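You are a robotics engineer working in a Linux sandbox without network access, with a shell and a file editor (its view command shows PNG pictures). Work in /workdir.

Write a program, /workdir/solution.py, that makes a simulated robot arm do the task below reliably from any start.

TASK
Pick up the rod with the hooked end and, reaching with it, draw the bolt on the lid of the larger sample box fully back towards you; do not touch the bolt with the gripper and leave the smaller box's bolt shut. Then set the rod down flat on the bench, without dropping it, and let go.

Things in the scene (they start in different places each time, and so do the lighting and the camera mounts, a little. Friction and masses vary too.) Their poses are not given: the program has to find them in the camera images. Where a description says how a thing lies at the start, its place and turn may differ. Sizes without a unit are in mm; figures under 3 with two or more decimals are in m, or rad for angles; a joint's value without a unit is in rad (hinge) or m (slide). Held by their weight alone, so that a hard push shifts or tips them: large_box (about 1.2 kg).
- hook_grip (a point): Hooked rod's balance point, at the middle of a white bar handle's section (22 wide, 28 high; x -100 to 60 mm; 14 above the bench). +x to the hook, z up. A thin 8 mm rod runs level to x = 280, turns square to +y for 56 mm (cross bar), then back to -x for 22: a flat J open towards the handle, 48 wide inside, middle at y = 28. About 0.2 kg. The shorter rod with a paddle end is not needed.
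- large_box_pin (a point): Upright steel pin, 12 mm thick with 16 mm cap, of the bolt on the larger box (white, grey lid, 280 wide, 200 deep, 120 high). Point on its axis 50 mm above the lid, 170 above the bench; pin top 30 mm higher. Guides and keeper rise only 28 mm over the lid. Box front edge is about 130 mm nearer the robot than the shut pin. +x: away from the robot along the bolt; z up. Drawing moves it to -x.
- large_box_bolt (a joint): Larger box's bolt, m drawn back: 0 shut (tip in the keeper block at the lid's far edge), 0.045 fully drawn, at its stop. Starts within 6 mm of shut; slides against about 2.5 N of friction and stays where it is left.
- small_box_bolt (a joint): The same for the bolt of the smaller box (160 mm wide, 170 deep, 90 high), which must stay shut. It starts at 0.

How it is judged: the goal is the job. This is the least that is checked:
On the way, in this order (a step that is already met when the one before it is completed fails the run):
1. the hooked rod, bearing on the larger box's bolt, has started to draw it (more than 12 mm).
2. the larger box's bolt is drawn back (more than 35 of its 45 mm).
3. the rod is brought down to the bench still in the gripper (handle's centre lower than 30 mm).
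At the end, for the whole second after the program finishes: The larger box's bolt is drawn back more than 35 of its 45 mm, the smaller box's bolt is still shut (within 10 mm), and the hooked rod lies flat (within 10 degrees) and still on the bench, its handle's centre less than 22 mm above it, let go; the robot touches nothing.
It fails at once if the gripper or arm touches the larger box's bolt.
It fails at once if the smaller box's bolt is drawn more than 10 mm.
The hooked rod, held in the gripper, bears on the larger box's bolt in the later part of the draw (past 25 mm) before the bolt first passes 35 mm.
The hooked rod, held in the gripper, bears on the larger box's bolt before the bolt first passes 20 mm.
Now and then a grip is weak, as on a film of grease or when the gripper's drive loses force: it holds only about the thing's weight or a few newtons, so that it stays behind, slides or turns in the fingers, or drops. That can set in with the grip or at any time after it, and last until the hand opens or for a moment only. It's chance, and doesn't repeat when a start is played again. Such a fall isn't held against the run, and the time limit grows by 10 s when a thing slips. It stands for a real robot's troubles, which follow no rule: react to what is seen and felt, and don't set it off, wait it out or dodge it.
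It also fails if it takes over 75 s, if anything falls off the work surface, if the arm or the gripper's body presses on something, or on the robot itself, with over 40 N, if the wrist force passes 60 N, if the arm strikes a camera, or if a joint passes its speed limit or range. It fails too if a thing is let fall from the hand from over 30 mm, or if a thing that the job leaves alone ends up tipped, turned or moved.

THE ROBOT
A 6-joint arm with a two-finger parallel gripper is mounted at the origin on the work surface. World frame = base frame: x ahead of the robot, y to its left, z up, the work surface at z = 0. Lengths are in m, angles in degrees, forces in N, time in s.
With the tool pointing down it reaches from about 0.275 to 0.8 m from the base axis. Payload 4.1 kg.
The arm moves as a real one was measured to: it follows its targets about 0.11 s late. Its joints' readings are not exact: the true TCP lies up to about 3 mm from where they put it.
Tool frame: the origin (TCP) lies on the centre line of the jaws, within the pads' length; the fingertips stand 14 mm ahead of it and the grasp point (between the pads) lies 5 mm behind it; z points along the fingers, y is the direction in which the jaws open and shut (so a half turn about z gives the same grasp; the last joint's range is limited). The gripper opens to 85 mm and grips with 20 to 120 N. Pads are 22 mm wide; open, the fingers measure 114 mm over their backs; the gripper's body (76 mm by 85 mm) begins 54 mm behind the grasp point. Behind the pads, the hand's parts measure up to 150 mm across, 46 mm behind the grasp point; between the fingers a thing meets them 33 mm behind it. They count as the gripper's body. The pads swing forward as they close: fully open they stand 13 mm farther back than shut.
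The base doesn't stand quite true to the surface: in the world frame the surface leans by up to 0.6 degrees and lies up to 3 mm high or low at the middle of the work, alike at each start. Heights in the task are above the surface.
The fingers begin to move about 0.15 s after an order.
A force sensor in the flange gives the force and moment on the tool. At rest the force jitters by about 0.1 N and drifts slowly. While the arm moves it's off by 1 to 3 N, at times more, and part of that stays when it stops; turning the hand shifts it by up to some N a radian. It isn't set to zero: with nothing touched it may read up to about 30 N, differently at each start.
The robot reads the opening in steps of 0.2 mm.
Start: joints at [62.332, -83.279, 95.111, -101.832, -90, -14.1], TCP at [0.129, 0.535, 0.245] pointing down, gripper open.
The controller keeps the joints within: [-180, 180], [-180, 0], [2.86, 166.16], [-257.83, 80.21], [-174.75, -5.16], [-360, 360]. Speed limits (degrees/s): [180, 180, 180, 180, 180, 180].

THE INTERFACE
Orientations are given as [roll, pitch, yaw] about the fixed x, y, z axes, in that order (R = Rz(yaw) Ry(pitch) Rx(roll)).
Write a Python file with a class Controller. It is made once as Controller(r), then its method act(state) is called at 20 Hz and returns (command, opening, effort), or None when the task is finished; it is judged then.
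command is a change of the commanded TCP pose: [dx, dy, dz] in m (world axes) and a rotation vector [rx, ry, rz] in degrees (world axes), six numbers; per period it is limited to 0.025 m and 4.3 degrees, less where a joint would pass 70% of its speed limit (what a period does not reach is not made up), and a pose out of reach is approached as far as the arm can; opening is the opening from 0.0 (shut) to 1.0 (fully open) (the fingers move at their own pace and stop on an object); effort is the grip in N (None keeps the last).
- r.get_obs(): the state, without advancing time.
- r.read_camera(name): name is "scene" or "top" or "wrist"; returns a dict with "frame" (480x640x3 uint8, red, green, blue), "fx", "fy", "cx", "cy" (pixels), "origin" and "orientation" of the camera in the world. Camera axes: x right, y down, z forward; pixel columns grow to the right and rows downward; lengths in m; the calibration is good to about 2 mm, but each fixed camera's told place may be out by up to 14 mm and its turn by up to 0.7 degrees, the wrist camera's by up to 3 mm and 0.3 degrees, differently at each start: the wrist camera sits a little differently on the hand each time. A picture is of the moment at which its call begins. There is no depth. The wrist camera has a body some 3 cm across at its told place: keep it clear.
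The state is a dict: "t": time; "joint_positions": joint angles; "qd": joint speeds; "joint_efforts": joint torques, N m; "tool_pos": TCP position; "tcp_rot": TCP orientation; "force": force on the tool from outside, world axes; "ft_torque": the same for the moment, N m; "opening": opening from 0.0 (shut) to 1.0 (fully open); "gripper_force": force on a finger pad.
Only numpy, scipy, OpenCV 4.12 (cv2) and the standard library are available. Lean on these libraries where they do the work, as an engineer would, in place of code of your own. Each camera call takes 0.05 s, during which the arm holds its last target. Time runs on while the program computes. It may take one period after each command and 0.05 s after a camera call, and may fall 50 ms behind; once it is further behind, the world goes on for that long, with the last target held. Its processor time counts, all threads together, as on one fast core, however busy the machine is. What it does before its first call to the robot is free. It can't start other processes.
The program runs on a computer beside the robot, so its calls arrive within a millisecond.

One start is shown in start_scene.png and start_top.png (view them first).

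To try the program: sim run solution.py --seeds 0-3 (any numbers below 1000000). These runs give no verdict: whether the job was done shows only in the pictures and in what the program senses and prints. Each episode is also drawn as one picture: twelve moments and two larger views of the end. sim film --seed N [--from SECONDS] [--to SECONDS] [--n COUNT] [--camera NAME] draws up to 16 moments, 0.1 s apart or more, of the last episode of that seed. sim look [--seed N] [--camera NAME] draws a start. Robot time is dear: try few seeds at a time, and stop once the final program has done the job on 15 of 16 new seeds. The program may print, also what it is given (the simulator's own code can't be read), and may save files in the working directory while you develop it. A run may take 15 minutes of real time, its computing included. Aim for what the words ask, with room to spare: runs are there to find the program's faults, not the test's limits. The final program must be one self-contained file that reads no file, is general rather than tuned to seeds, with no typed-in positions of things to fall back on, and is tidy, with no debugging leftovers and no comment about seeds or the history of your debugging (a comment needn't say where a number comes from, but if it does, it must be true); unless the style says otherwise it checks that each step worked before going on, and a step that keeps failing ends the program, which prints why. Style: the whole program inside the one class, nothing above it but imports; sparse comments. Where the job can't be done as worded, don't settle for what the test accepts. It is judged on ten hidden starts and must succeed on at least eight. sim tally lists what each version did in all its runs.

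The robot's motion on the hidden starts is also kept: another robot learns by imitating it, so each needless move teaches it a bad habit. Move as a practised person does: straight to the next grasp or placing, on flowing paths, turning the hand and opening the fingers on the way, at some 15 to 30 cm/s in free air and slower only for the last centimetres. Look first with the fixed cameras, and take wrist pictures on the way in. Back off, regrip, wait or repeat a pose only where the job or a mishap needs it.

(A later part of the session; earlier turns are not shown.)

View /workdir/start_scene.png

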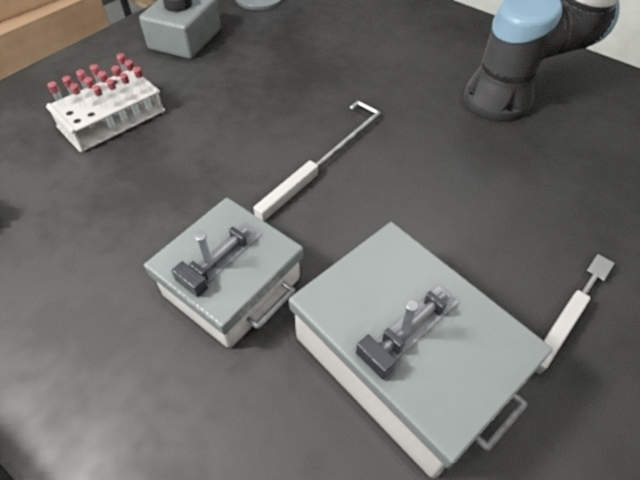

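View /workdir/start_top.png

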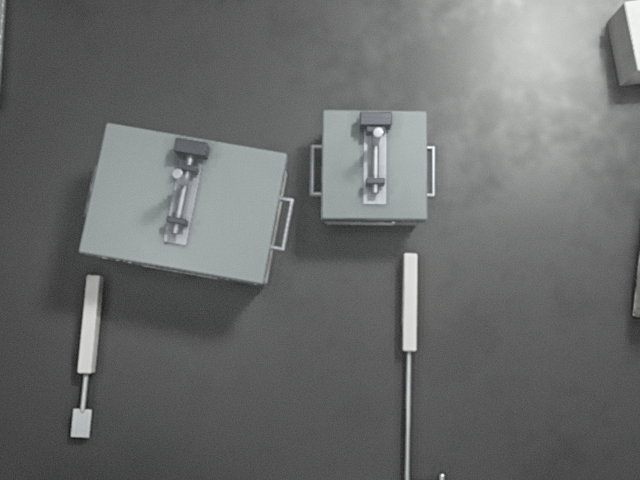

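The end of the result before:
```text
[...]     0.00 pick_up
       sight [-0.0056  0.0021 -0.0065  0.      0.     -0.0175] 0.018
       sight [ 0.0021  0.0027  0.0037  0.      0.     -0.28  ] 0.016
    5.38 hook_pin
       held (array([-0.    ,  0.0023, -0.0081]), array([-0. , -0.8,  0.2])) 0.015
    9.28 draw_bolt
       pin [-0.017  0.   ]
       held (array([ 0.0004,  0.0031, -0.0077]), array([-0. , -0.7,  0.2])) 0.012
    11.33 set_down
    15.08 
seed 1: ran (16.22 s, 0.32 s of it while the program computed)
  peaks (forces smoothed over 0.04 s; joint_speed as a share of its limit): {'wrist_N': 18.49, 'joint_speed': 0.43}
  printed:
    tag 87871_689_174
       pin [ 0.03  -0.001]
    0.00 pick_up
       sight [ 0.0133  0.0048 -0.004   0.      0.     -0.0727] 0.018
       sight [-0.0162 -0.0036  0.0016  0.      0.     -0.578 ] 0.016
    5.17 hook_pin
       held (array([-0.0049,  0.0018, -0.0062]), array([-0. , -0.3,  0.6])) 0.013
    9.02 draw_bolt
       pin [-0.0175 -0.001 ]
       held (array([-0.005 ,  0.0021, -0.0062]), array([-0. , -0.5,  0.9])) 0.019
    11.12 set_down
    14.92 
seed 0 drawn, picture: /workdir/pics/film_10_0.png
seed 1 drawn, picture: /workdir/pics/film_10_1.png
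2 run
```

View /workdir/pics/film_10_1.png

```bash
cd /workdir; cat > show.py <<'E'
import pickle,sys,glob,cv2,numpy as np
np.set_printoptions(precision=2,suppress=True,linewidth=200)
log,shots,v=pickle.load(open(glob.glob(f'data/r_*{sys.argv[1]}.pkl')[0],'rb'))
a,b=map(float,sys.argv[2:4]); k=int(sys.argv[4]) if sys.argv[4:] else 1
f0=log[0][0]['force'];m0=log[0][0]['ft_torque']
for st,p,c in log[::k]:
    if a<=st['t']<=b: print('%.2f'%st['t'],p[:22],(st['tool_pos']*1e3).round(1),(c[:3,3]*1e3).round(1),(st['force']-f0).round(1),st['ft_torque']-m0,'%.3f %.1f'%(st['opening'],st['gripper_force']))
im=[cv2.putText(c['frame'][...,::-1].copy(),'%.2f'%o['t'],(5,25),0,.8,(0,255,255),2) for n,o,c in shots[2:] if len(shots)<14 or a<=o['t']<=b][:12]
while len(im)%3: im.append(im[0]*0)
if im: cv2.imwrite('a.png',np.vstack([np.hstack(im[i:i+3]) for i in range(0,len(im),3)]))
E
python3 show.py 690_604 4.2 6 2;python3 show.py 690_604 9.2 12;python3 show.py 690_604 13.3 15;echo; python3 show.py 689_174 9 11.6; python3 show.py 689_174 13.3 14.6
```

View /workdir/a.png

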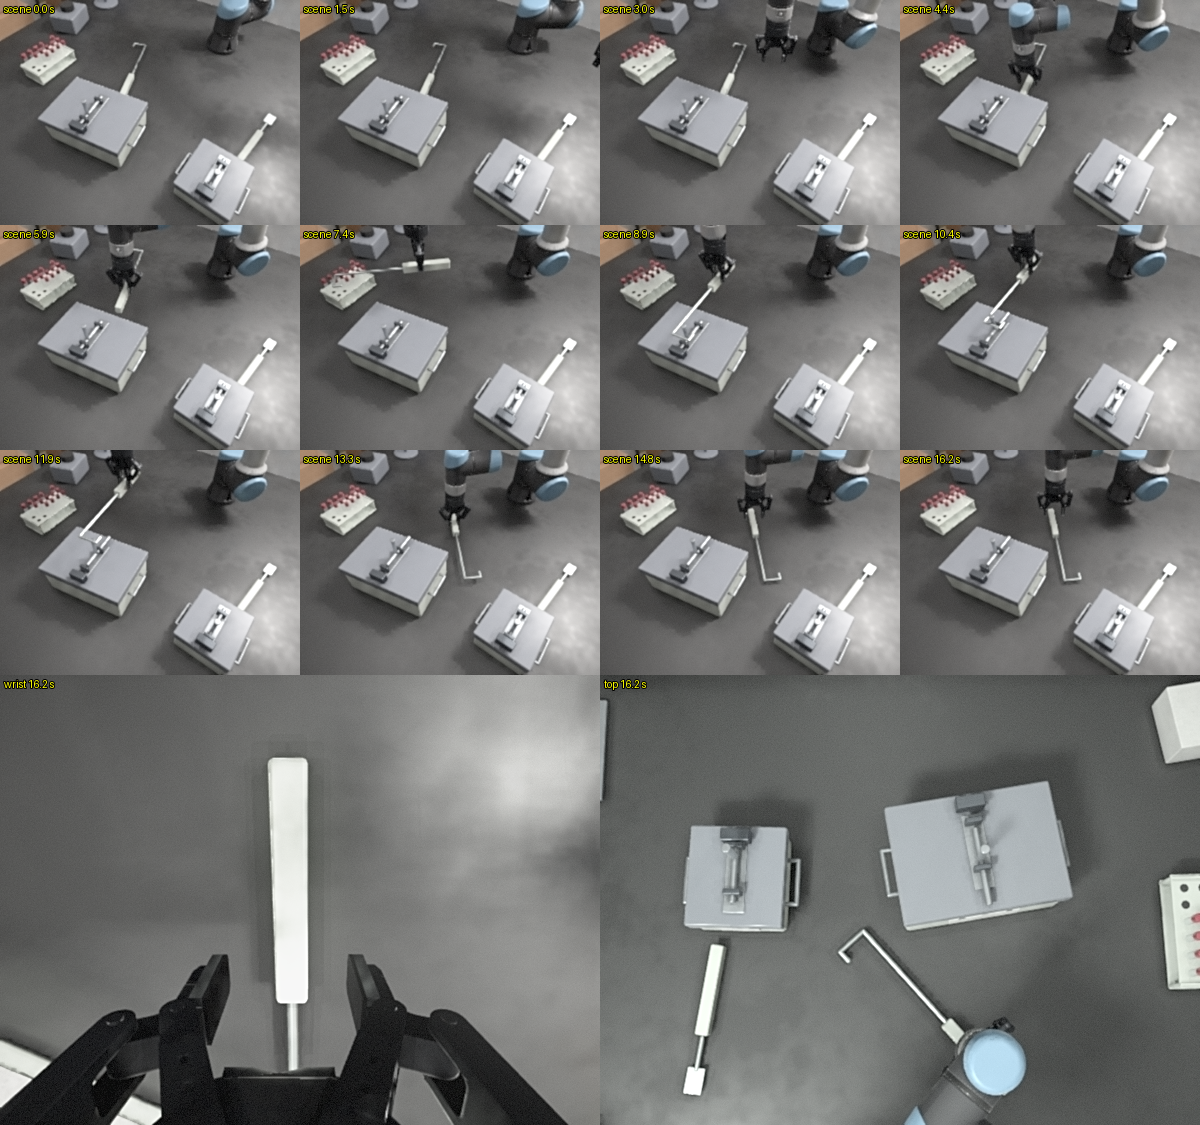

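```text
4.28 pick_up/arrive [ 470.6 -305.4   86.4] [ 471.1 -304.3   57.3] [ 5.6 -7.7  0.7] [-0.35  0.06  0.04] 0.680 0.0
4.38 pick_up/arrive [ 470.9 -304.8   67.7] [ 471.7 -303.6   41.6] [ 4.3 -7.  -0.3] [-0.34  0.06  0.04] 0.680 0.0
4.48 pick_up/arrive [ 471.4 -304.    50.3] [ 472.2 -302.9   29.9] [ 5.4 -7.1 -0.8] [-0.33  0.05  0.05] 0.680 0.0
4.58 pick_up/arrive [ 471.9 -303.2   36.5] [ 472.4 -302.7   23.2] [ 5.9 -7.7 -0.7] [-0.33  0.05  0.05] 0.680 0.0
4.68 pick_up/arrive [ 472.2 -302.8   27. ] [ 472.4 -302.7   19.9] [ 5.2 -8.5 -0. ] [-0.33  0.05  0.04] 0.680 0.0
4.78 pick_up/arrive [ 472.3 -302.7   21.9] [ 472.4 -302.7   18.3] [ 5.3 -7.9 -0.5] [-0.34  0.04  0.05] 0.680 0.0
4.88 pick_up/fingers/wait [ 472.3 -302.7   19.3] [ 472.4 -302.7   18.2] [ 5.6 -7.8 -0.1] [-0.34  0.05  0.05] 0.680 0.0
4.98 pick_up/fingers/wait [ 472.3 -302.7   18.3] [ 472.4 -302.7   18.2] [ 5.6 -7.5 -0.2] [-0.34  0.06  0.04] 0.680 0.0
5.08 pick_up/fingers/wait [ 472.4 -302.7   18.2] [ 472.4 -302.7   18.2] [ 5.5 -7.7 -0.1] [-0.34  0.05  0.05] 0.610 0.0
5.18 pick_up/fingers [ 472.4 -302.7   18.2] [ 472.4 -302.7   18.2] [ 5.6 -7.5 -0.2] [-0.34  0.06  0.04] 0.438 0.0
5.28 pick_up/fingers [ 472.4 -302.7   18.2] [ 472.4 -302.7   18.2] [ 5.4 -7.9  0.5] [-0.35  0.06  0.04] 0.262 0.2
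5.38 hook_pin [ 472.5 -302.9   18.4] [ 472.4 -302.7   19.8] [ 5.7 -7.5  3.1] [-0.29  0.11  0.04] 0.242 70.7
5.48 hook_pin [ 472.3 -302.7   18.8] [ 472.4 -302.7   27.6] [ 5.5 -7.6 -2.8] [-0.32  0.04  0.04] 0.242 70.2
5.58 hook_pin [ 472.2 -302.5   23.4] [ 472.4 -302.7   41.8] [ 5.2 -7.7 -2.7] [-0.33  0.02  0.04] 0.242 70.2
5.68 hook_pin [ 472.2 -302.5   34. ] [ 472.4 -302.7   62.2] [ 6.  -7.3 -2.3] [-0.34  0.02  0.04] 0.242 70.2
5.78 hook_pin [ 472.2 -302.6   50.9] [ 472.4 -302.7   84.2] [ 5.9 -8.8 -2.1] [-0.34  0.02  0.03] 0.242 70.2
5.88 hook_pin [ 472.4 -302.7   72. ] [ 472.4 -301.2  105.5] [ 5.7 -8.7 -1.2] [-0.34  0.02  0.03] 0.242 70.2
5.98 hook_pin [ 472.5 -302.2   93.7] [ 472.6 -293.3  124.4] [ 6.2 -7.9 -1.2] [-0.43  0.04  0.03] 0.242 70.2
9.23 hook_pin/arrive [484.3 199.  181.1] [484.2 198.8 175.3] [-8.5 -5.6 -2.4] [0.06 0.37 0.08] 0.242 70.1
9.28 draw_bolt/arrive [484.2 198.9 178.4] [483.8 198.9 175.3] [-8.2 -5.8 -2. ] [0.06 0.36 0.08] 0.242 70.1
9.33 draw_bolt/arrive [484.2 198.9 176.7] [483.  199.1 175.3] [-7.8 -5.7 -2.2] [0.06 0.34 0.07] 0.242 70.1
9.38 draw_bolt/arrive [483.9 198.9 175.7] [481.7 199.4 175.3] [-7.9 -5.5 -2. ] [0.05 0.33 0.08] 0.242 70.1
9.43 draw_bolt/arrive [483.5 199.  175.3] [480.1 199.7 175.3] [-7.9 -5.8 -1.7] [0.06 0.32 0.08] 0.242 70.1
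9.48 draw_bolt/arrive [482.7 199.1 175.2] [478.  200.2 175.3] [-7.9 -5.9 -1.7] [0.06 0.31 0.07] 0.242 70.1
9.53 draw_bolt/arrive [481.4 199.4 175.1] [475.4 200.7 175.3] [-7.5 -5.9 -2.1] [0.06 0.32 0.08] 0.242 70.1
9.58 draw_bolt/arrive [479.8 199.7 175.1] [472.5 201.3 175.3] [-7.8 -5.9 -1.7] [0.05 0.32 0.08] 0.242 70.1
9.63 draw_bolt/arrive [477.8 200.2 175.1] [469.6 201.9 175.3] [-7.3 -6.  -1.7] [0.04 0.32 0.08] 0.242 70.1
9.68 draw_bolt/arrive [475.3 200.7 175.1] [466.6 202.6 175.3] [-7.6 -6.2 -1.6] [0.04 0.33 0.09] 0.242 70.1
9.73 draw_bolt/arrive [472.6 201.3 175.1] [463.7 203.2 175.3] [-7.9 -5.9 -2. ] [0.05 0.34 0.07] 0.242 70.1
9.78 draw_bolt/arrive [469.7 201.9 175.1] [460.8 203.8 175.3] [-8.1 -5.8 -1.9] [0.06 0.35 0.08] 0.242 70.1
9.83 draw_bolt/arrive [466.9 202.5 175.2] [457.8 204.4 175.3] [-4.6 -6.2 -1.6] [-0.06 -0.46  0.08] 0.242 70.1
9.88 draw_bolt/arrive [464.1 203.1 175.3] [454.9 205.1 175.3] [-5.3 -6.5 -2.2] [-0.03 -0.35  0.05] 0.242 70.1
9.93 draw_bolt/arrive [461.2 203.7 175.3] [452.  205.7 175.3] [-5.7 -5.9 -2.3] [-0.04 -0.32  0.05] 0.242 70.1
9.98 draw_bolt/arrive [458.3 204.3 175.3] [449.  206.3 175.3] [-5.8 -5.9 -2.5] [-0.06 -0.35  0.04] 0.242 70.1
10.03 draw_bolt/arrive [455.3 204.9 175.3] [446.1 206.9 175.3] [-5.1 -5.3 -2.9] [-0.04 -0.34  0.03] 0.242 70.1
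10.08 draw_bolt/arrive [452.4 205.5 175.3] [443.2 207.5 175.3] [-4.9 -5.7 -2.2] [-0.05 -0.34  0.02] 0.242 70.1
10.13 draw_bolt/arrive [449.5 206.2 175.3] [440.7 208.1 175.3] [-4.6 -6.  -2.9] [-0.07 -0.35  0.02] 0.242 70.1
10.18 draw_bolt/arrive [446.5 206.8 175.3] [438.5 208.5 175.3] [-5.3 -5.9 -2.3] [-0.08 -0.32  0.01] 0.242 70.1
10.23 draw_bolt/arrive [443.8 207.4 175.3] [436.6 208.9 175.3] [-6.  -6.  -2.1] [-0.09 -0.3  -0.  ] 0.242 70.1
10.28 draw_bolt/arrive [441.3 207.9 175.3] [435.1 209.3 175.3] [-5.5 -6.6 -2.2] [-0.09 -0.28 -0.01] 0.242 70.1
10.33 draw_bolt/arrive [439.  208.4 175.3] [433.9 209.5 175.3] [-5.2 -6.4 -2.4] [-0.09 -0.27 -0.01] 0.242 70.1
10.38 draw_bolt/arrive [437.1 208.8 175.3] [433.  209.7 175.3] [-5.8 -6.3 -2.2] [-0.09 -0.26 -0.02] 0.242 70.1
10.43 draw_bolt/arrive [435.6 209.1 175.3] [432.4 209.8 175.3] [-5.4 -6.3 -2.1] [-0.09 -0.25 -0.03] 0.242 70.1
10.48 draw_bolt/arrive [434.3 209.3 175.3] [431.8 209.9 175.3] [-5.4 -6.2 -2. ] [-0.09 -0.25 -0.03] 0.242 70.1
10.53 draw_bolt/arrive [433.4 209.5 175.3] [431.2 210.1 175.3] [-5.5 -6.3 -2. ] [-0.09 -0.24 -0.02] 0.242 70.1
10.58 draw_bolt/arrive [432.7 209.7 175.3] [430.6 210.2 175.3] [-5.6 -6.4 -1.9] [-0.1  -0.26 -0.03] 0.242 70.1
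10.63 draw_bolt/arrive [432.  209.8 175.3] [430.  210.3 175.3] [-5.3 -6.7 -1.8] [-0.1  -0.27 -0.03] 0.242 70.1
10.68 draw_bolt/arrive [431.4 210.  175.3] [429.5 210.4 175.3] [-5.2 -6.4 -1.6] [-0.1  -0.27 -0.03] 0.242 70.1
10.73 draw_bolt/arrive [430.8 210.1 175.3] [428.9 210.6 175.3] [-5.5 -6.6 -2. ] [-0.1  -0.27 -0.02] 0.242 70.1
10.78 draw_bolt/arrive [430.2 210.2 175.3] [428.4 210.7 175.3] [-5.9 -6.7 -1.8] [-0.11 -0.27 -0.04] 0.242 70.1
10.83 draw_bolt/arrive [429.6 210.3 175.3] [427.9 210.8 175.3] [-5.8 -6.5 -1.9] [-0.11 -0.26 -0.03] 0.242 70.1
10.88 draw_bolt/arrive [429.1 210.4 175.3] [427.6 210.8 175.3] [-4.3 -6.4 -1.7] [-0.15 -0.62 -0.02] 0.242 70.1
10.93 draw_bolt/arrive [428.6 210.5 175.3] [427.3 210.9 175.3] [-4.7 -6.6 -2.2] [-0.13 -0.44 -0.02] 0.242 70.1
10.98 draw_bolt/arrive [428.2 210.6 175.3] [427.1 210.9 175.3] [-4.6 -6.4 -2.2] [-0.11 -0.45 -0.02] 0.242 70.1
11.03 draw_bolt/arrive [427.9 210.7 175.3] [427.  211.  175.3] [-4.8 -6.6 -2.1] [-0.13 -0.44 -0.03] 0.242 70.1
11.08 draw_bolt/arrive [427.6 210.8 175.3] [427.  211.  175.3] [-4.8 -6.6 -2.5] [-0.11 -0.44 -0.03] 0.242 70.1
11.13 draw_bolt/look_both [427.4 210.8 175.3] [427.  211.  175.3] [-4.8 -6.8 -2.3] [-0.12 -0.45 -0.03] 0.242 70.1
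11.23 draw_bolt/look_both [427.2 210.8 175.3] [427.  211.  175.3] [-4.8 -6.3 -2.3] [-0.12 -0.45 -0.02] 0.242 70.1
11.33 set_down [427.2 210.8 175.3] [427.4 210.9 175.4] [-4.9 -6.5 -2.3] [-0.13 -0.46 -0.02] 0.242 70.1
11.38 set_down [427.2 210.8 175.3] [428.2 210.7 175.7] [-5.2 -6.5 -2.3] [-0.12 -0.43 -0.02] 0.242 70.1
11.43 set_down [427.3 210.8 175.3] [429.4 210.5 176.1] [-6.2 -6.2 -2.4] [-0.08 -0.12 -0.02] 0.242 70.1
11.48 set_down [427.6 210.7 175.4] [431.  210.1 176.7] [-8.4 -5.7 -2.5] [0.05 0.36 0.07] 0.242 70.1
11.53 set_down [428.3 210.6 175.6] [432.7 209.8 178.2] [-8.7 -5.8 -1.9] [0.08 0.4  0.08] 0.242 70.1
11.58 set_down [429.4 210.4 176.1] [434.3 209.4 181.1] [-8.6 -5.5 -2.4] [0.07 0.38 0.07] 0.242 70.1
11.63 set_down [430.8 210.1 176.9] [436.  209.1 185.3] [-8.7 -6.  -1.7] [0.06 0.38 0.07] 0.242 70.1
11.68 set_down [432.4 209.8 178.6] [437.3 208.8 190.6] [-8.4 -6.1 -2. ] [0.06 0.38 0.07] 0.242 70.1
11.73 set_down [434.  209.4 181.4] [438.2 208.6 197. ] [-7.6 -6.3 -2.5] [0.06 0.35 0.08] 0.242 70.1
11.78 set_down [435.5 209.1 185.4] [438.7 208.5 204.6] [-7.8 -6.3 -2.6] [0.07 0.33 0.09] 0.242 70.1
11.83 set_down [436.8 208.8 190.6] [438.8 208.5 212.4] [-8.6 -6.2 -2.9] [0.06 0.33 0.08] 0.242 70.1
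11.88 set_down/wait [437.7 208.6 196.9] [438.8 208.5 219.1] [-8.4 -6.5 -3. ] [0.04 0.32 0.08] 0.242 70.1
11.93 set_down/wait [438.3 208.5 204. ] [438.8 208.5 224.5] [-7.  -6.5 -1.9] [0.06 0.32 0.08] 0.242 70.1
11.98 set_down/wait [438.6 208.5 211.1] [438.8 208.5 228.6] [-7.8 -6.  -1.4] [0.05 0.34 0.08] 0.242 70.1
13.33 set_down/arrive [399.9 120.   47.8] [400.  120.   28.1] [-6.9 -2.6 -2.8] [0.14 0.3  0.05] 0.242 70.1
13.38 set_down/arrive [399.8 120.   39.9] [400.  120.   25.9] [-6.7 -2.6 -3.3] [0.14 0.28 0.05] 0.242 70.1
13.43 set_down/arrive [399.7 120.   33.8] [400.  120.   24.6] [-7.5 -2.2 -2.2] [0.14 0.28 0.05] 0.242 70.1
13.48 set_down/arrive [399.7 120.   29.6] [400.  120.   23.4] [-7.7 -2.1 -2.6] [0.13 0.29 0.05] 0.242 70.1
13.53 set_down/arrive [399.7 120.   26.8] [400.  120.   22.1] [-7.2 -1.8 -2.5] [0.14 0.3  0.04] 0.242 70.1
13.58 set_down/arrive [399.8 120.   25. ] [400. 120.  21.] [-6.8 -2.7 -1.8] [0.12 0.26 0.04] 0.242 70.1
13.63 set_down/arrive [399.8 120.   23.5] [400.  120.   20.1] [-7.1 -2.8 -2.1] [0.12 0.28 0.05] 0.242 70.1
13.68 set_down/arrive [399.8 120.   22.2] [400.  120.   19.4] [-6.7 -2.6 -1.8] [0.12 0.28 0.05] 0.242 70.1
13.73 set_down/arrive [399.9 120.   21.2] [400.  120.   18.8] [-6.8 -2.5 -1.7] [0.13 0.27 0.06] 0.242 70.1
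13.78 set_down/arrive [399.9 120.   20.2] [400.  120.   18.4] [-6.5 -2.9  0.3] [0.16 0.32 0.05] 0.242 70.3
13.83 set_down/arrive [400.  120.   19.6] [400.  120.   18.2] [-7.2 -3.8  4. ] [0.21 0.71 0.12] 0.242 70.8
13.88 set_down/arrive [400.1 120.   19.1] [400.  120.   18.2] [-13.3  -3.3  20.8] [0.39 2.6  0.09] 0.242 73.2
13.93 set_down/fingers/wait [400.3 120.1  19.1] [400.  120.   18.2] [-15.9  -2.4  28.6] [0.5  3.31 0.1 ] 0.242 74.3
13.98 set_down/fingers/wait [400.5 120.1  19.1] [400.  120.   18.2] [-16.5  -2.3  30.7] [0.53 3.5  0.1 ] 0.242 74.5
14.03 set_down/fingers/wait [400.5 120.1  19.1] [400.  120.   18.2] [-16.7  -2.1  30.9] [0.54 3.55 0.09] 0.242 74.6
14.08 set_down/fingers/wait [400.6 120.1  19.1] [400.  120.   18.2] [-16.6  -2.2  30.8] [0.53 3.55 0.08] 0.242 74.6
14.13 set_down/fingers/wait [400.3 120.   18.6] [400.  120.   18.2] [-7.2 -2.5 -0. ] [0.09 0.28 0.05] 0.311 0.0
14.18 set_down/fingers/wait [400.1 120.   18.3] [400.  120.   18.2] [-7.1 -2.5  0.3] [0.11 0.26 0.05] 0.399 0.0
14.23 set_down/fingers [400.  120.   18.2] [400.  120.   18.2] [-7.1 -2.6  0.3] [0.11 0.26 0.04] 0.486 0.0
14.28 set_down/fingers [400.  120.   18.2] [400.  120.   18.2] [-7.2 -2.4  0.2] [0.11 0.27 0.05] 0.573 0.0
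14.33 set_down/fingers [400.  120.   18.2] [400.  120.   18.2] [-7.1 -2.5  0.2] [0.12 0.26 0.04] 0.659 0.0
14.38 set_down/fingers [400.  120.   18.2] [400.  120.   18.2] [-7.1 -2.6 -0. ] [0.12 0.25 0.05] 0.680 0.0
14.43 set_down/arrive [400.  120.   18.2] [400.  120.   19.6] [-7.  -2.8 -0.1] [0.11 0.26 0.05] 0.680 0.0
14.48 set_down/arrive [400.  120.   18.2] [400.  120.   22.5] [-7.2 -2.5 -0.1] [0.12 0.25 0.04] 0.680 0.0
14.53 set_down/arrive [399.9 120.   18.7] [400.  120.   26.8] [-6.8 -2.4 -0.2] [0.11 0.26 0.05] 0.680 0.0
14.58 set_down/arrive [399.8 120.   20.3] [400.  120.   32.5] [-6.8 -2.4 -1.3] [0.12 0.25 0.04] 0.680 0.0
14.63 set_down/arrive [399.8 120.   23.1] [400.  120.   39.6] [-7.  -3.  -1.3] [0.11 0.25 0.06] 0.680 0.0
14.68 set_down/arrive [399.8 120.   27.2] [400.  120.   48.2] [-7.2 -2.4 -1.1] [0.12 0.25 0.04] 0.680 0.0
14.73 set_down/arrive [399.9 120.   32.8] [400.  120.   58.2] [-7.2 -2.9 -0.9] [0.11 0.25 0.06] 0.680 0.0
14.78 set_down/arrive [399.9 120.   39.8] [400.  120.   66.8] [-7.  -2.5 -0.3] [0.12 0.25 0.05] 0.680 0.0
14.83 set_down/arrive [400.  120.   48.1] [400.  120.   73.9] [-7.8 -2.5 -1.1] [0.11 0.25 0.05] 0.680 0.0
14.88 set_down/arrive [400.1 120.   56.9] [400.  120.   79.6] [-7.4 -3.5 -0.8] [0.11 0.24 0.05] 0.680 0.0
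14.93 set_down/arrive [400.3 120.   65.2] [400.  120.   83.9] [-7.  -2.8 -0. ] [0.12 0.24 0.04] 0.680 0.0
14.98 set_down/arrive [400.3 120.   72.3] [400.  120.   86.8] [-7.6 -2.4 -0.1] [0.11 0.25 0.04] 0.680 0.0

9.02 draw_bolt/arrive [ 496.4 -228.1  175.5] [ 496.3 -228.3  173.8] [-0.3  7.5 -2.9] [ 0.08 -0.12  0.17] 0.242 70.2
9.07 draw_bolt/arrive [ 496.4 -228.1  174.3] [ 495.4 -228.4  173.8] [-0.2  8.  -2.4] [ 0.09 -0.11  0.16] 0.242 70.2
9.12 draw_bolt/arrive [ 496.3 -228.2  173.8] [ 494.1 -228.6  173.8] [-0.1  7.7 -2. ] [ 0.09 -0.12  0.17] 0.242 70.2
9.17 draw_bolt/arrive [ 495.9 -228.2  173.6] [ 492.4 -228.8  173.8] [-0.1  7.6 -1.9] [ 0.1  -0.13  0.16] 0.242 70.2
9.22 draw_bolt/arrive [ 495.1 -228.4  173.6] [ 490.3 -229.2  173.8] [ 0.3  7.9 -1.6] [ 0.1  -0.13  0.16] 0.242 70.2
9.27 draw_bolt/arrive [ 493.8 -228.5  173.5] [ 487.8 -229.5  173.8] [ 0.2  8.2 -2.2] [ 0.1  -0.14  0.17] 0.242 70.2
9.32 draw_bolt/arrive [ 492.2 -228.8  173.5] [ 484.8 -230.   173.8] [ 0.1  8.2 -2.2] [ 0.09 -0.14  0.15] 0.242 70.2
9.37 draw_bolt/arrive [ 490.1 -229.1  173.5] [ 481.8 -230.4  173.8] [ 0.2  7.6 -2. ] [ 0.09 -0.14  0.17] 0.242 70.2
9.42 draw_bolt/arrive [ 487.6 -229.5  173.5] [ 478.9 -230.9  173.8] [-0.1  8.2 -2.4] [ 0.09 -0.12  0.16] 0.242 70.2
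9.47 draw_bolt/arrive [ 484.9 -229.9  173.6] [ 475.9 -231.3  173.8] [-0.1  8.2 -2.3] [ 0.09 -0.11  0.17] 0.242 70.2
9.52 draw_bolt/arrive [ 482.  -230.3  173.6] [ 472.9 -231.8  173.8] [-0.2  8.  -2. ] [ 0.1  -0.09  0.16] 0.242 70.2
9.57 draw_bolt/arrive [ 479.2 -230.7  173.6] [ 470.  -232.2  173.8] [ 2.9  8.9 -1.9] [ 0.26 -0.8   0.14] 0.242 70.1
9.62 draw_bolt/arrive [ 476.3 -231.1  173.6] [ 467.  -232.6  173.8] [ 2.5  8.7 -2. ] [ 0.24 -0.8   0.13] 0.242 70.1
9.67 draw_bolt/arrive [ 473.3 -231.6  173.7] [ 464.  -233.1  173.8] [ 3.2  8.4 -2.4] [ 0.23 -0.8   0.13] 0.242 70.1
9.72 draw_bolt/arrive [ 470.4 -232.   173.7] [ 461.1 -233.5  173.8] [ 3.   8.5 -2.1] [ 0.23 -0.8   0.13] 0.242 70.1
9.77 draw_bolt/arrive [ 467.4 -232.5  173.7] [ 458.1 -234.   173.8] [ 2.8  8.5 -1.8] [ 0.23 -0.8   0.13] 0.242 70.1
9.82 draw_bolt/arrive [ 464.5 -232.9  173.7] [ 455.1 -234.4  173.8] [ 3.2  8.4 -1.8] [ 0.23 -0.8   0.12] 0.242 70.1
9.87 draw_bolt/arrive [ 461.5 -233.4  173.7] [ 452.2 -234.9  173.8] [ 3.2  8.3 -2.3] [ 0.23 -0.8   0.13] 0.242 70.1
9.92 draw_bolt/arrive [ 458.5 -233.8  173.7] [ 449.3 -235.3  173.8] [ 2.5  8.6 -2.5] [ 0.23 -0.81  0.13] 0.242 70.1
9.97 draw_bolt/arrive [ 455.6 -234.2  173.7] [ 446.8 -235.7  173.8] [ 2.6  8.4 -3. ] [ 0.23 -0.81  0.14] 0.242 70.1
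10.02 draw_bolt/arrive [ 452.6 -234.7  173.7] [ 444.6 -236.   173.8] [ 2.8  8.9 -2.6] [ 0.23 -0.79  0.13] 0.242 70.1
10.07 draw_bolt/arrive [ 449.9 -235.1  173.7] [ 442.8 -236.3  173.8] [ 3.1  8.6 -2.4] [ 0.23 -0.77  0.14] 0.242 70.1
10.12 draw_bolt/arrive [ 447.4 -235.5  173.7] [ 441.3 -236.5  173.8] [ 2.7  8.2 -2. ] [ 0.24 -0.75  0.13] 0.242 70.1
10.17 draw_bolt/arrive [ 445.2 -235.8  173.7] [ 440.1 -236.7  173.8] [ 2.5  8.6 -1.6] [ 0.22 -0.74  0.14] 0.242 70.1
10.22 draw_bolt/arrive [ 443.3 -236.1  173.7] [ 439.3 -236.8  173.8] [ 2.9  8.1 -2.2] [ 0.23 -0.72  0.15] 0.242 70.1
10.27 draw_bolt/arrive [ 441.8 -236.3  173.7] [ 438.7 -236.9  173.8] [ 2.8  8.1 -2. ] [ 0.22 -0.73  0.14] 0.242 70.1
10.32 draw_bolt/arrive [ 440.6 -236.5  173.7] [ 438.1 -237.   173.8] [ 2.7  8.1 -2.2] [ 0.22 -0.71  0.13] 0.242 70.1
10.37 draw_bolt/arrive [ 439.7 -236.6  173.7] [ 437.5 -237.   173.8] [ 2.5  8.2 -2.2] [ 0.21 -0.74  0.12] 0.242 70.1
10.42 draw_bolt/arrive [ 439.  -236.7  173.7] [ 436.9 -237.1  173.8] [ 2.5  8.5 -2.3] [ 0.21 -0.74  0.12] 0.242 70.1
10.47 draw_bolt/arrive [ 438.3 -236.8  173.7] [ 436.4 -237.2  173.8] [ 2.6  8.4 -2.2] [ 0.21 -0.73  0.12] 0.242 70.1
10.52 draw_bolt/arrive [ 437.7 -236.9  173.7] [ 435.8 -237.3  173.8] [ 2.8  8.2 -2.1] [ 0.21 -0.73  0.12] 0.242 70.1
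10.57 draw_bolt/arrive [ 437.1 -237.   173.7] [ 435.2 -237.4  173.8] [ 2.5  8.6 -2.5] [ 0.21 -0.74  0.11] 0.242 70.1
10.62 draw_bolt/arrive [ 436.5 -237.1  173.7] [ 434.7 -237.5  173.8] [ 3.   8.6 -2.4] [ 0.21 -0.74  0.11] 0.242 70.1
10.67 draw_bolt/arrive [ 436.  -237.2  173.7] [ 434.2 -237.5  173.8] [ 3.   8.7 -2.2] [ 0.24 -0.87  0.11] 0.242 70.1
10.72 draw_bolt/arrive [ 435.4 -237.2  173.7] [ 433.9 -237.6  173.8] [ 2.7  8.3 -2.2] [ 0.21 -0.82  0.11] 0.242 70.1
10.77 draw_bolt/arrive [ 434.9 -237.3  173.7] [ 433.6 -237.6  173.8] [ 2.9  8.3 -2.4] [ 0.21 -0.83  0.11] 0.242 70.1
10.82 draw_bolt/arrive [ 434.5 -237.4  173.7] [ 433.5 -237.7  173.8] [ 2.8  8.6 -2.3] [ 0.22 -0.82  0.1 ] 0.242 70.1
10.87 draw_bolt/arrive [ 434.1 -237.4  173.7] [ 433.4 -237.7  173.8] [ 2.7  8.5 -2.3] [ 0.21 -0.83  0.1 ] 0.242 70.1
10.92 draw_bolt/look_both [ 433.9 -237.5  173.7] [ 433.4 -237.7  173.8] [ 3.1  8.5 -2.3] [ 0.21 -0.82  0.11] 0.242 70.1
11.02 draw_bolt/look_both [ 433.6 -237.5  173.7] [ 433.4 -237.7  173.8] [ 3.   8.5 -2.2] [ 0.21 -0.83  0.1 ] 0.242 70.1
11.12 set_down [ 433.5 -237.5  173.7] [ 433.8 -237.6  173.9] [ 3.1  8.4 -2.3] [ 0.22 -0.83  0.1 ] 0.242 70.1
11.17 set_down [ 433.5 -237.5  173.7] [ 434.6 -237.5  174.2] [ 3.2  8.3 -2.3] [ 0.21 -0.81  0.1 ] 0.242 70.1
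11.22 set_down [ 433.7 -237.5  173.7] [ 435.8 -237.3  174.6] [ 1.8  8.3 -2. ] [ 0.17 -0.51  0.12] 0.242 70.1
11.27 set_down [ 434.  -237.4  173.8] [ 437.4 -237.1  175.2] [-0.1  7.9 -2.5] [ 0.09 -0.06  0.17] 0.242 70.2
11.32 set_down [ 434.7 -237.3  174.1] [ 439.  -236.8  177. ] [-0.3  8.4 -2.1] [ 0.08 -0.06  0.15] 0.242 70.2
11.37 set_down [ 435.8 -237.2  174.5] [ 440.6 -236.6  180. ] [-0.   8.  -2.2] [ 0.08 -0.08  0.17] 0.242 70.2
11.42 set_down [ 437.2 -237.   175.5] [ 442.3 -236.3  184.4] [-0.1  8.  -3.2] [ 0.08 -0.09  0.15] 0.242 70.2
11.47 set_down [ 438.7 -236.7  177.3] [ 443.5 -236.2  189.9] [ 0.1  7.7 -3.3] [ 0.09 -0.09  0.17] 0.242 70.2
11.52 set_down [ 440.3 -236.5  180.3] [ 444.3 -236.   196.5] [-0.1  7.4 -3.2] [ 0.1  -0.12  0.16] 0.242 70.2
11.57 set_down [ 441.8 -236.2  184.5] [ 444.7 -236.   204.3] [-0.4  7.7 -3.4] [ 0.1  -0.11  0.16] 0.242 70.2
13.32 set_down/arrive [ 379.7 -149.8   30.3] [ 380.  -150.    23.9] [-2.3  9.2 -2.9] [ 0.12 -0.07  0.14] 0.242 70.2
13.37 set_down/arrive [ 379.7 -149.8   27.4] [ 380.  -150.    22.7] [-2.6  8.8 -2.1] [ 0.12 -0.07  0.14] 0.242 70.2
13.42 set_down/arrive [ 379.8 -149.9   25.6] [ 380.  -150.    21.6] [-2.9  8.2 -2.1] [ 0.1  -0.08  0.15] 0.242 70.2
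13.47 set_down/arrive [ 379.8 -149.9   24. ] [ 380.  -150.    20.6] [-2.8  8.3 -1.7] [ 0.11 -0.07  0.13] 0.242 70.2
13.52 set_down/arrive [ 379.8 -149.9   22.8] [ 380.  -150.    19.9] [-2.8  8.8 -1.8] [ 0.11 -0.07  0.16] 0.242 70.2
13.57 set_down/arrive [ 379.9 -149.9   21.7] [ 380.  -150.    19.3] [-2.7  8.4 -1.7] [ 0.12 -0.07  0.15] 0.242 70.2
13.62 set_down/arrive [ 379.9 -149.9   20.7] [ 380.  -150.    18.9] [-2.9  8.4 -2.2] [ 0.12 -0.08  0.15] 0.242 70.2
13.67 set_down/arrive [ 379.9 -149.9   19.9] [ 380.  -150.    18.6] [-2.4  8.6 -2. ] [ 0.12 -0.07  0.15] 0.242 70.2
13.72 set_down/arrive [ 379.9 -149.9   19.4] [ 380.  -150.    18.6] [-2.9  9.1  0.5] [0.14 0.08 0.11] 0.242 70.6
13.77 set_down/fingers/wait [ 380.  -150.1   19.2] [ 380.  -150.    18.6] [-5.7 11.6 15. ] [0.83 1.16 0.09] 0.242 72.5
13.82 set_down/fingers/wait [ 380.2 -150.2   19.2] [ 380.  -150.    18.6] [-6.3 11.8 17.2] [0.92 1.32 0.09] 0.242 72.8
13.87 set_down/fingers/wait [ 380.3 -150.3   19.2] [ 380.  -150.    18.6] [-6.4 12.2 17.9] [0.93 1.37 0.09] 0.242 72.9
13.92 set_down/fingers/wait [ 380.3 -150.3   19.2] [ 380.  -150.    18.6] [-6.7 12.1 18.1] [0.94 1.38 0.08] 0.242 72.9
13.97 set_down/fingers/wait [ 380.1 -150.1   18.9] [ 380.  -150.    18.6] [-3.1  8.9 -0.2] [ 0.15 -0.08  0.14] 0.311 0.0
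14.02 set_down/fingers/wait [ 380.  -150.    18.7] [ 380.  -150.    18.6] [-2.7  8.6 -0.1] [ 0.14 -0.11  0.14] 0.397 0.0
14.07 set_down/fingers [ 380.  -150.    18.6] [ 380.  -150.    18.6] [-2.8  8.6  0.4] [ 0.15 -0.1   0.14] 0.484 0.0
14.12 set_down/fingers [ 380.  -150.    18.6] [ 380.  -150.    18.6] [-2.7  8.6  0.1] [ 0.15 -0.1   0.16] 0.571 0.0
14.17 set_down/fingers [ 380.  -150.    18.6] [ 380.  -150.    18.6] [-2.6  8.6  0.2] [ 0.15 -0.1   0.14] 0.659 0.0
14.22 set_down/fingers [ 380.  -150.    18.6] [ 380.  -150.    18.6] [-2.7  8.6 -0.1] [ 0.15 -0.11  0.14] 0.680 0.0
14.27 set_down/arrive [ 380.  -150.    18.6] [ 380. -150.   20.] [-2.7  8.6  0. ] [ 0.15 -0.1   0.14] 0.680 0.0
14.32 set_down/arrive [ 380.  -150.    18.6] [ 380.  -150.    22.9] [-2.9  8.6 -0.2] [ 0.14 -0.11  0.14] 0.680 0.0
14.37 set_down/arrive [ 379.9 -149.9   19.2] [ 380.  -150.    27.2] [-3.   8.6 -0.4] [ 0.15 -0.1   0.14] 0.680 0.0
14.42 set_down/arrive [ 379.9 -149.9   20.7] [ 380.  -150.    32.9] [-3.1  8.6 -1.1] [ 0.15 -0.1   0.14] 0.680 0.0
14.47 set_down/arrive [ 379.9 -149.9   23.5] [ 380. -150.   40.] [-3.   9.5 -1.3] [ 0.15 -0.11  0.14] 0.680 0.0
14.52 set_down/arrive [ 379.9 -149.9   27.6] [ 380.  -150.    48.6] [-3.3  9.1 -1.1] [ 0.14 -0.12  0.14] 0.680 0.0
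14.57 set_down/arrive [ 379.9 -149.9   33.2] [ 380.  -150.    58.6] [-3.3  9.  -1.5] [ 0.15 -0.11  0.15] 0.680 0.0
```

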